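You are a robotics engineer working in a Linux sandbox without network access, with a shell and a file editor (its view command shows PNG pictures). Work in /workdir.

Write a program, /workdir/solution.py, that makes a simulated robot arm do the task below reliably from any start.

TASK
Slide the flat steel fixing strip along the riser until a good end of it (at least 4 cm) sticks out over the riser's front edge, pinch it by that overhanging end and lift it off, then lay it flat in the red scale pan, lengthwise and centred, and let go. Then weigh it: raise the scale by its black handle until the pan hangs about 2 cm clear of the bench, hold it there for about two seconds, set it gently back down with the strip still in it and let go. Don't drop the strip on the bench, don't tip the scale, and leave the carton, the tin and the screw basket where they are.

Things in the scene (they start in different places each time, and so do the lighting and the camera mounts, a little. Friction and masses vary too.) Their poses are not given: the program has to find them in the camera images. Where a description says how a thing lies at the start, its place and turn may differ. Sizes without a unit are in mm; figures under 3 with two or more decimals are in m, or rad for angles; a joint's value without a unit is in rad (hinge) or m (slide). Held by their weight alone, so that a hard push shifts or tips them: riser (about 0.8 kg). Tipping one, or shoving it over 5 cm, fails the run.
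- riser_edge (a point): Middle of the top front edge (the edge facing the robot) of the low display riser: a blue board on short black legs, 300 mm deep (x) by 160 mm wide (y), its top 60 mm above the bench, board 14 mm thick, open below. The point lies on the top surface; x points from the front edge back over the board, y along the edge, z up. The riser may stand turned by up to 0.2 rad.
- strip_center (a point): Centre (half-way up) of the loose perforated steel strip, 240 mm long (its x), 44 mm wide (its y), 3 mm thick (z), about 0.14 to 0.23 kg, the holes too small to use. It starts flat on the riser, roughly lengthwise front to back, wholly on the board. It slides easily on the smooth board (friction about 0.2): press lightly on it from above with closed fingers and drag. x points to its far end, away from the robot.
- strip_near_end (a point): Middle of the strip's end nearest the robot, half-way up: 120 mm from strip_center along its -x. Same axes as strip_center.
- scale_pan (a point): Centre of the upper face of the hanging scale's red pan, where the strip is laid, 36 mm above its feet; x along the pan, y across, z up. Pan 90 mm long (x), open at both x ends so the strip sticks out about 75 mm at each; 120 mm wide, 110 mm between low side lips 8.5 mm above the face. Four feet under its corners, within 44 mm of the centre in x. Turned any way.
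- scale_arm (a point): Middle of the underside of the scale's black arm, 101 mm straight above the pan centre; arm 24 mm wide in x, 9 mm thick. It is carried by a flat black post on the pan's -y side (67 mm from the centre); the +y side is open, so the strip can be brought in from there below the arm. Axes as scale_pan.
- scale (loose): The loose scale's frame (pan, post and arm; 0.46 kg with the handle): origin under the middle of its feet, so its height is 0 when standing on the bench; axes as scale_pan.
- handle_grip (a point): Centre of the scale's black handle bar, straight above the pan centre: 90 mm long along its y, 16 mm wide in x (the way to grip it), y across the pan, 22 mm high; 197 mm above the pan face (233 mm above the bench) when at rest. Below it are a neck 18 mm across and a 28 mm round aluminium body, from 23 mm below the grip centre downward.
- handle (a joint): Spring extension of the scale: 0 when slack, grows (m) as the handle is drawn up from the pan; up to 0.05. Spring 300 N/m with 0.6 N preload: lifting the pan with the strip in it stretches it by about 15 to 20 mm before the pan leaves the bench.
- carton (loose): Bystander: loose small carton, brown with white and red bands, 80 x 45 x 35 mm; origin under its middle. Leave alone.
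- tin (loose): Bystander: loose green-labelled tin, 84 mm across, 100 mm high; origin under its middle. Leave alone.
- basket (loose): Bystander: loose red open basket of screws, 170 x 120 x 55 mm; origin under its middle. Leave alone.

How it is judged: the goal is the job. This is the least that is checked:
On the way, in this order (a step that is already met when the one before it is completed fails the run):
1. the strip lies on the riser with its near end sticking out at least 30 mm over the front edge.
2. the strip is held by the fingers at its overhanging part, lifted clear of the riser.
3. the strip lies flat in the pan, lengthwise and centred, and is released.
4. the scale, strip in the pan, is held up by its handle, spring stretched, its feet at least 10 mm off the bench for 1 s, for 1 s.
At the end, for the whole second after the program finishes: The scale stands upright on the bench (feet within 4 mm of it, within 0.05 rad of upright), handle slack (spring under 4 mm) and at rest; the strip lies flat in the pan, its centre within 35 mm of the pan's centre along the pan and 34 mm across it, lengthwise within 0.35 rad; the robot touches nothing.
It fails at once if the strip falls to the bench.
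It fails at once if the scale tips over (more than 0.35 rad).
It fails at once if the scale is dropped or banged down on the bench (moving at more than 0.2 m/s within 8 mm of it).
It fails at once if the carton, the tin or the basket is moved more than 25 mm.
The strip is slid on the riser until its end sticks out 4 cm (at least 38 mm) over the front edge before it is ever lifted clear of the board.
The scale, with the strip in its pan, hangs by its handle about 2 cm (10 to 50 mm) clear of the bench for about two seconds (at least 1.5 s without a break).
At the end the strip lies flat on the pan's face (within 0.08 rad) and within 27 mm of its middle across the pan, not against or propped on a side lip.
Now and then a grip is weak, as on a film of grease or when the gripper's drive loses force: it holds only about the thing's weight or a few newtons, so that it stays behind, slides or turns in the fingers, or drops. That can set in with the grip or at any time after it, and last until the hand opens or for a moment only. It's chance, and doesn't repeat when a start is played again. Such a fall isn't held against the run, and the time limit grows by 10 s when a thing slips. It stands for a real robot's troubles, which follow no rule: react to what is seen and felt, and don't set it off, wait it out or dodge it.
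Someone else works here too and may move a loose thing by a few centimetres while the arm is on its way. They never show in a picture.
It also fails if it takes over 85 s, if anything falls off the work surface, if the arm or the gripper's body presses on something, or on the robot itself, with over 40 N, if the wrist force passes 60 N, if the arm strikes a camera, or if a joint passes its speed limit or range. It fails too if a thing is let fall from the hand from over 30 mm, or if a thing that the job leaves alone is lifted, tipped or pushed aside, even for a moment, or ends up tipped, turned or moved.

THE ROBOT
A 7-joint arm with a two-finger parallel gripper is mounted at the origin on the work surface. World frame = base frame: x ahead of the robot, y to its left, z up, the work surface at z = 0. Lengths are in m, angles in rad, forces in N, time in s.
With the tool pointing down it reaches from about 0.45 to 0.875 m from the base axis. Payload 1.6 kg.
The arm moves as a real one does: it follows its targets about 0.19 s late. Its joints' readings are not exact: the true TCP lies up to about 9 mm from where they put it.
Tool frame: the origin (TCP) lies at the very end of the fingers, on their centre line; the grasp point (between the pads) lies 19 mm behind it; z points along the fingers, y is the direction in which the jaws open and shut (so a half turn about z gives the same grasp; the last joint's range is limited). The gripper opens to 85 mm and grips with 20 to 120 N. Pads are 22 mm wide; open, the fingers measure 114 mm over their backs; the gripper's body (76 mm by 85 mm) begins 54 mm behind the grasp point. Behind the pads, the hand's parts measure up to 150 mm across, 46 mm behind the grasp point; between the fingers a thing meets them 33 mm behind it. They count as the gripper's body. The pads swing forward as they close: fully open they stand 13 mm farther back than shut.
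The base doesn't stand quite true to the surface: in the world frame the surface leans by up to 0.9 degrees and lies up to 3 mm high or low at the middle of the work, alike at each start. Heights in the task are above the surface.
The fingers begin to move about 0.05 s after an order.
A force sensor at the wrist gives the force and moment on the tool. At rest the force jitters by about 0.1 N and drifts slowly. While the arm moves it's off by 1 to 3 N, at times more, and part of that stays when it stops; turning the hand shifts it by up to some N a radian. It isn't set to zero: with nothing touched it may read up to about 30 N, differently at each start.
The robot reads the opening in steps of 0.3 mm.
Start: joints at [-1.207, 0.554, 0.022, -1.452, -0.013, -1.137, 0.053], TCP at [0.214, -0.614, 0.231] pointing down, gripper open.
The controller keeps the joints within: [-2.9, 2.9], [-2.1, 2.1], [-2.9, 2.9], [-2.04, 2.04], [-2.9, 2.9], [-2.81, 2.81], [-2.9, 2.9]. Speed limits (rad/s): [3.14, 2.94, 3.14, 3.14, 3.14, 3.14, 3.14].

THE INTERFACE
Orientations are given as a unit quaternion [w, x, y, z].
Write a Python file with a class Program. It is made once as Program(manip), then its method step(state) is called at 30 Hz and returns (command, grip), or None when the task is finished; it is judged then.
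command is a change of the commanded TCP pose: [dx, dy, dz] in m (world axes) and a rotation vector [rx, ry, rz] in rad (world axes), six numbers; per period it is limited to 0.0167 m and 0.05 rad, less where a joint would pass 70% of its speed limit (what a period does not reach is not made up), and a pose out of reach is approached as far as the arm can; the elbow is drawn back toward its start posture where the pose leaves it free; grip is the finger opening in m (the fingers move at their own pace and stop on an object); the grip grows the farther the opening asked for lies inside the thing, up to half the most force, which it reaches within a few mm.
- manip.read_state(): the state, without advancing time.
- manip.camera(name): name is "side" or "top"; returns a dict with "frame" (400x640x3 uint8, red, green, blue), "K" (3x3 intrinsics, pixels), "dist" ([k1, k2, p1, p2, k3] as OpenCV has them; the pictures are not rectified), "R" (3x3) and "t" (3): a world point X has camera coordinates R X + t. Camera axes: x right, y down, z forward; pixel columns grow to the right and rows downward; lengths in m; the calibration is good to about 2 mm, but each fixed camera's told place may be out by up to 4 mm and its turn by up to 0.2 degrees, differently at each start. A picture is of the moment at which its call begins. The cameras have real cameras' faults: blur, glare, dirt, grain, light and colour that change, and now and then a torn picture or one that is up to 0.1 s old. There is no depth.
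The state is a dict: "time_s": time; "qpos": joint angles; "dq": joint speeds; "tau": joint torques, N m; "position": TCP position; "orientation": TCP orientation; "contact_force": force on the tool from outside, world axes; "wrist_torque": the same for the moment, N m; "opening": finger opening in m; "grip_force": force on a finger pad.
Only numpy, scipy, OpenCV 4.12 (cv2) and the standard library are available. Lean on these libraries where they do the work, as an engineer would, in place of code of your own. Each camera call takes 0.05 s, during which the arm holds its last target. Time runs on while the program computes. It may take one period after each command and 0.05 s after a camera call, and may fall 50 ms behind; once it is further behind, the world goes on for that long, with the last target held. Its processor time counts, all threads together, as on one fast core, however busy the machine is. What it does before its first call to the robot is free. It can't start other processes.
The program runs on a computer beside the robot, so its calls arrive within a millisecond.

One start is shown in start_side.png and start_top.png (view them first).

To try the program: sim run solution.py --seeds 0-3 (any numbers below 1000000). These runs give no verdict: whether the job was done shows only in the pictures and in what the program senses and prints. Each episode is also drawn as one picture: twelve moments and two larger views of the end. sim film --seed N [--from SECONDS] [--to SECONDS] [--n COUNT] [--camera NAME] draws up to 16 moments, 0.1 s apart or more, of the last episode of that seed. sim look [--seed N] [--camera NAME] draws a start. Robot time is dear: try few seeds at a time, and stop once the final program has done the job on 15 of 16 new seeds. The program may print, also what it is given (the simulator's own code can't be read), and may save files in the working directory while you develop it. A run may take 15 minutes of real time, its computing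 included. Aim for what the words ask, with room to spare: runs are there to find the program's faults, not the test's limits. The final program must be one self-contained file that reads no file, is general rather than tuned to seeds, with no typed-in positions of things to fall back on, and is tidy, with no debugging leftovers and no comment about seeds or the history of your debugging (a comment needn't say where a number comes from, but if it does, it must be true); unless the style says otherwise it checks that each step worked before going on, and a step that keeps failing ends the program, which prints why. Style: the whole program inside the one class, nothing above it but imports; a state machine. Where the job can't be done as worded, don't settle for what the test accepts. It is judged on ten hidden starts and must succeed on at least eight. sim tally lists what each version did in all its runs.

```bash
cd /workdir; ls -la; sim --help; nproc; python3 -c "import cv2, scipy; print(cv2.__version__, scipy.__version__)"; python3 -c "import matplotlib"
```

View /workdir/start_side.png

View /workdir/start_top.png

```text
total 800
drwxr-xr-x  3 agent agent   4096 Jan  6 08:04 .
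drwxr-xr-x 23 root  root    4096 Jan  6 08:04 ..
drwxr-xr-x  2 agent agent   4096 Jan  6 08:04 pics
-rw-r--r--  1 agent agent 466115 Jan  1  1970 start_side.png
-rw-r--r--  1 agent agent 338742 Jan  1  1970 start_top.png
usage: sim [-h] {run,look,film,tally} ...

positional arguments:
  {run,look,film,tally}

options:
  -h, --help            show this help message and exit
4
4.12.0 1.16.1
Traceback (most recent call last):
  File "<string>", line 1, in <module>
    import matplotlib
ModuleNotFoundError: No module named 'matplotlib'
```

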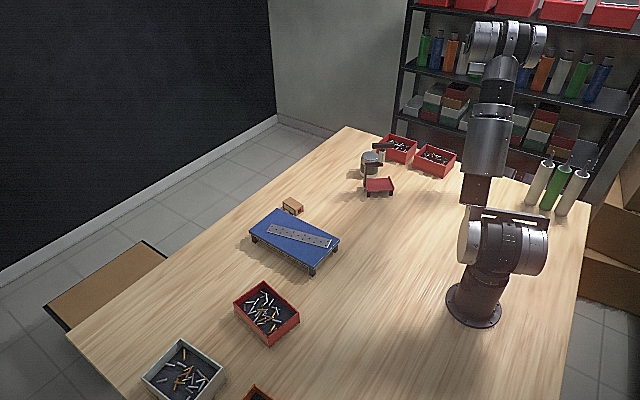

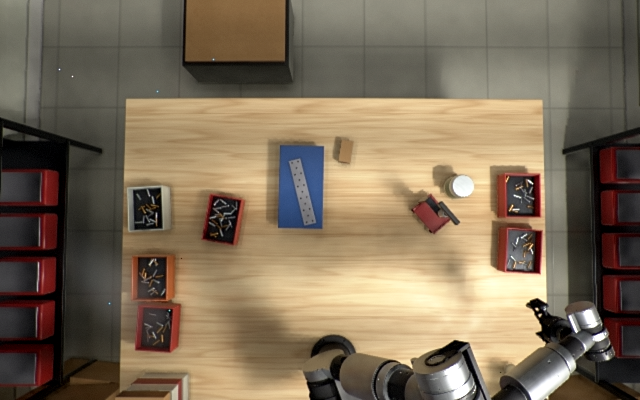

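```bash
cd /workdir; for c in run look film tally; do sim $c --help; done; ls pics; sim tally
cat > probe.py <<'E'
import numpy as np, pickle, time
class Program:
    def __init__(s, m):
        s.m=m
    def step(s, st):
        d={'st':st}
        for n in ('top','side'):
            d[n]=[s.m.camera(n) for i in range(4)]
            c=d[n][0]
            print(n,c['K'],c['dist'],c['R'],c['t'],-np.array(c['R']).T@c['t'], c.keys())
        print(st)
        pickle.dump(d,open('data/start_%d.pkl'%(time.time()*1000),'wb'))
        return None
E
mkdir -p data; time sim run probe.py --seeds 0-1; ls data pics
```

```text
usage: sim run [-h] [--seeds SEEDS] [--film] program

positional arguments:
  program

options:
  -h, --help     show this help message and exit
  --seeds SEEDS
  --film
usage: sim look [-h] [--seed SEED] [--camera CAMERA]

options:
  -h, --help       show this help message and exit
  --seed SEED
  --camera CAMERA
usage: sim film [-h] [--seed SEED] [--from START] [--to STOP] [--n N]
                [--camera CAMERA]

options:
  -h, --help       show this help message and exit
  --seed SEED
  --from START
  --to STOP
  --n N
  --camera CAMERA
usage: sim tally [-h] [program]

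positional arguments:
  program

options:
  -h, --help  show this help message and exit
no runs yet
seed 0: ran (1.7 s)
  peaks (forces smoothed over 0.04 s; joint_speed as a share of its limit): {'wrist_N': 0.03, 'joint_speed': 0.0}
  printed:
    top [[391.65   0.   327.07]
     [  0.   391.16 201.83]
     [  0.     0.     1.  ]] [-0.05285  0.06207  0.00023  0.00036 -0.02104] [[-0.00593598 -0.99995406 -0.00752661]
     [-0.99739148  0.00646189 -0.07189215]
     [ 0.07193748  0.00708023 -0.99738401]] [0.00185255 0.59901933 1.40471334] [ 0.49641624 -0.01196403  1.44411736] dict_keys(['frame', 'K', 'dist', 'R', 't'])
    side [[360.09444444   0.         323.37777778]
     [  0.         359.63888889 199.73888889]
     [  0.           0.           1.        ]] [-0.0562   0.06441  0.0006   0.00081 -0.02084] [[-0.81847648 -0.57446632  0.00920269]
     [-0.37228847  0.51808565 -0.7700575 ]
     [ 0.43760432 -0.63370001 -0.63790811]] [0.48120523 0.33536127 1.13265371] [0.02305214 0.820453   0.97634807] dict_keys(['frame', 'K', 'dist', 'R', 't'])
    {'time_s': 0.0, 'qpos': array([-1.20679473,  0.55371487,  0.02246985, -1.45153818, -0.01292115,
           -1.13657681,  0.0528032 ]), 'dq': array([-3.20290588e-03, -1.34129292e-03, -2.50904427e-03,  5.34384408e-05,
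            1.76702255e-03,  4.62254763e-03,  3.00972410e-04]), 'tau': array([-1.82144373e-01, -4.51428322e+01, -1.69025028e+00,  1.43696907e+01,
           -5.49375738e-01,  1.85281194e-02,  2.57048065e-02]), 'position': array([ 0.21425721, -0.61365863,  0.23124307]), 'orientation': array([-6.41187434e-05,  8.15365945e-01, -5.78945914e-01, -1.37760166e-05]), 'contact_force': array([  3.36824379,   6.16146831, -10.30053745]), 'wrist_torque': array([ 0.20495173, -0.0186735 ,  0.05283025]), 'grip_force': 0.0, 'opening': 0.085365}
seed 1: ran (1.7 s)
  peaks (forces smoothed over 0.04 s; joint_speed as a share of its limit): {'wrist_N': 0.03, 'joint_speed': 0.0}
  printed:
    top [[391.65   0.   327.07]
     [  0.   391.16 201.83]
     [  0.     0.     1.  ]] [-0.05285  0.06207  0.00023  0.00036 -0.02104] [[-0.02021806 -0.99973607 -0.01091002]
     [-0.99656516  0.02102803 -0.08009805]
     [ 0.08030633  0.00925312 -0.99672728]] [0.0233789  0.59730679 1.42343769] [ 0.48141676 -0.00235869  1.46687735] dict_keys(['frame', 'K', 'dist', 'R', 't'])
    side [[360.09444444   0.         323.37777778]
     [  0.         359.63888889 199.73888889]
     [  0.           0.           1.        ]] [-0.0562   0.06441  0.0006   0.00081 -0.02084] [[-0.83460687 -0.55041966 -0.02166954]
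     [-0.34072489  0.54675528 -0.76483018]
     [ 0.43282551 -0.63094917 -0.64386739]] [0.49983725 0.3089208  1.15483226] [0.02258375 0.83485663 0.99066204] dict_keys(['frame', 'K', 'dist', 'R', 't'])
    {'time_s': 0.0, 'qpos': array([-1.20679251,  0.5537169 ,  0.02246675, -1.45154039, -0.01292052,
           -1.13657094,  0.05279882]), 'dq': array([-0.0027477 , -0.00018525,  0.00342994,  0.00274639,  0.00215777,
            0.0022597 ,  0.00119279]), 'tau': array([-1.78401426e-01, -4.51149811e+01, -1.67686125e+00,  1.44028443e+01,
           -5.24566348e-01,  2.92248859e-02,  2.52687335e-02]), 'position': array([ 0.21425723, -0.61365905,  0.23124105]), 'orientation': array([-6.32731389e-05,  8.15367026e-01, -5.78944391e-01, -1.33718953e-05]), 'contact_force': array([ 0.83126501, -6.09657049, -2.66214055]), 'wrist_torque': array([ 0.0198296 , -0.01553459,  0.01412889]), 'grip_force': 0.0, 'opening': 0.085365}
2 run
data:
start_1799222701155.pkl
start_1799222701204.pkl

pics:

real	0m5.859s
user	0m0.028s
sys	0m0.004s
```

```bash
cd /workdir; rm data/*; for s in $(seq 0 15); do sim run probe.py --seeds $s >/dev/null; mv data/start_1*.pkl data/s$s.pkl; done; ls data pics
cat > mont.py <<'E'
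import pickle,cv2,numpy as np
for n,(x0,x1,y0,y1) in (('top',(110,560,80,330)),('side',(150,600,100,350))):
    ims=[]
    for s in range(16):
        d=pickle.load(open(f'data/s{s}.pkl','rb'))
        ims.append(d[n][0]['frame'][y0:y1,x0:x1,::-1])
    cv2.imwrite(f'm_{n}.png',np.vstack([np.hstack(ims[i*4:i*4+4]) for i in range(4)]))
E
python3 mont.py
```

View /workdir/m_top.png

View /workdir/m_side.png

```text
data:
s0.pkl
s1.pkl
s10.pkl
s11.pkl
s12.pkl
s13.pkl
s14.pkl
s15.pkl
s2.pkl
s3.pkl
s4.pkl
s5.pkl
s6.pkl
s7.pkl
s8.pkl
s9.pkl

pics:
```

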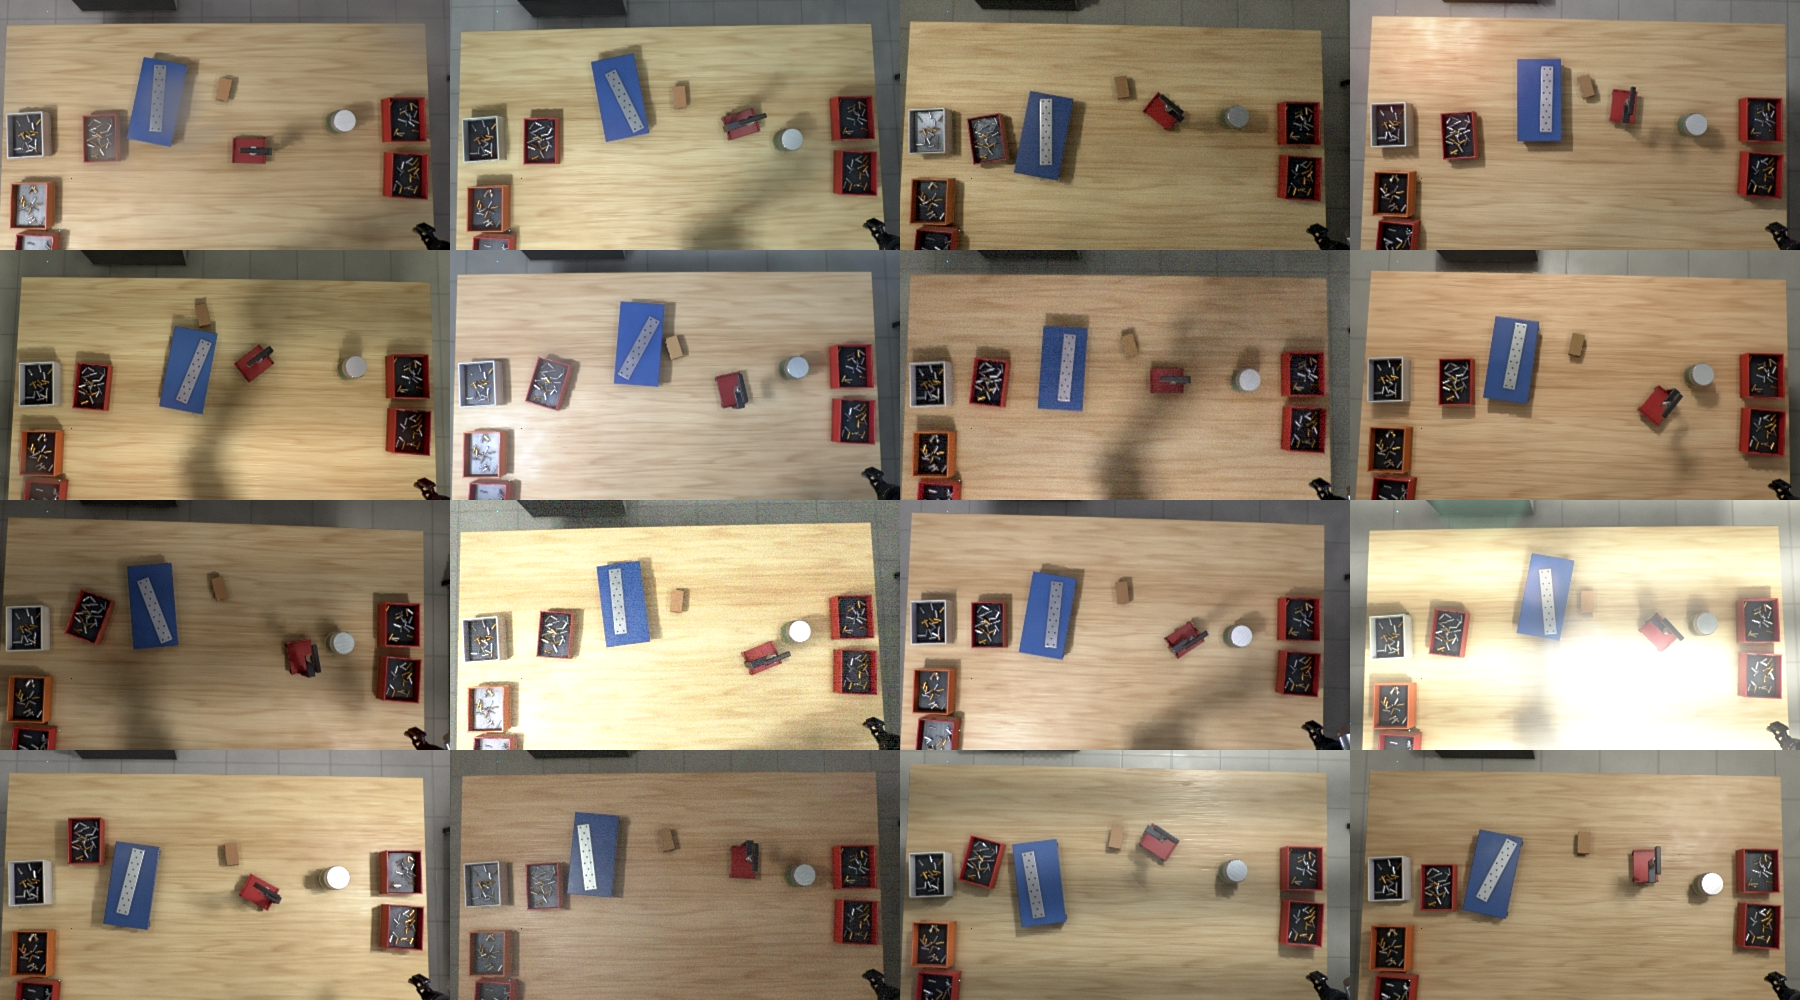

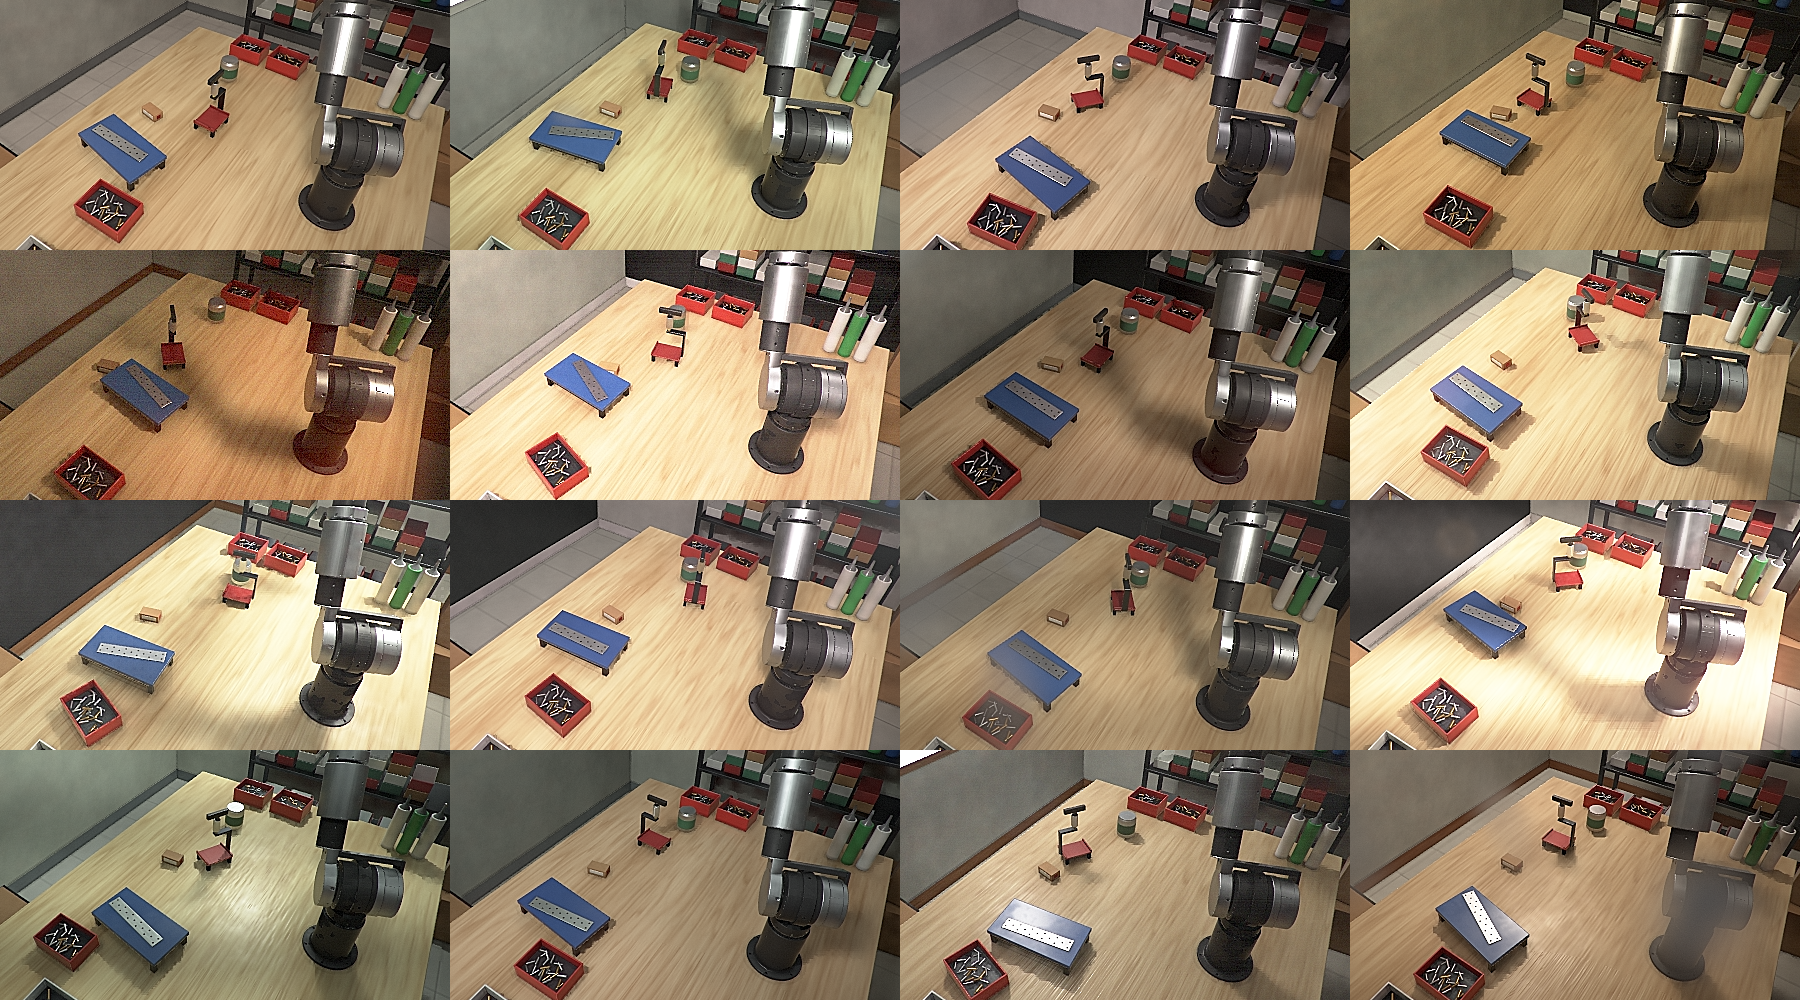

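```bash
cd /workdir; cat > zoom.py <<'E'
import pickle,cv2,numpy as np
T=[(252,150),(742,123),(1163,110),(1623,105),(254,362),(731,390),(1168,380),(1660,406),(302,657),(763,657),(1185,638),(1660,632),(260,892),(743,860),(1157,843),(1645,865)]
S=[(212,103),(660,72),(1088,85),(1535,85),(173,338),(668,338),(1098,343),(1583,325),(238,582),(695,580),(1123,588),(1568,567),(214,838),(654,825),(1076,835),(1558,825)]
for n,P,(x0,y0) in (('top',T,(110,80)),('side',S,(150,100))):
    ims=[]
    for s in range(16):
        d=pickle.load(open(f'data/s{s}.pkl','rb'))
        x=P[s][0]%450+x0;y=P[s][1]%250+y0
        f=np.mean([c['frame'] for c in d[n]],0).astype(np.uint8)
        ims.append(cv2.resize(f[y-40:y+40,x-40:x+40,::-1],None,fx=5,fy=5,interpolation=cv2.INTER_CUBIC))
    cv2.imwrite(f'm_{n}.png',np.vstack([np.hstack(ims[i*4:i*4+4]) for i in range(4)]))
E
python3 zoom.py
```

View /workdir/m_top.png

View /workdir/m_side.png

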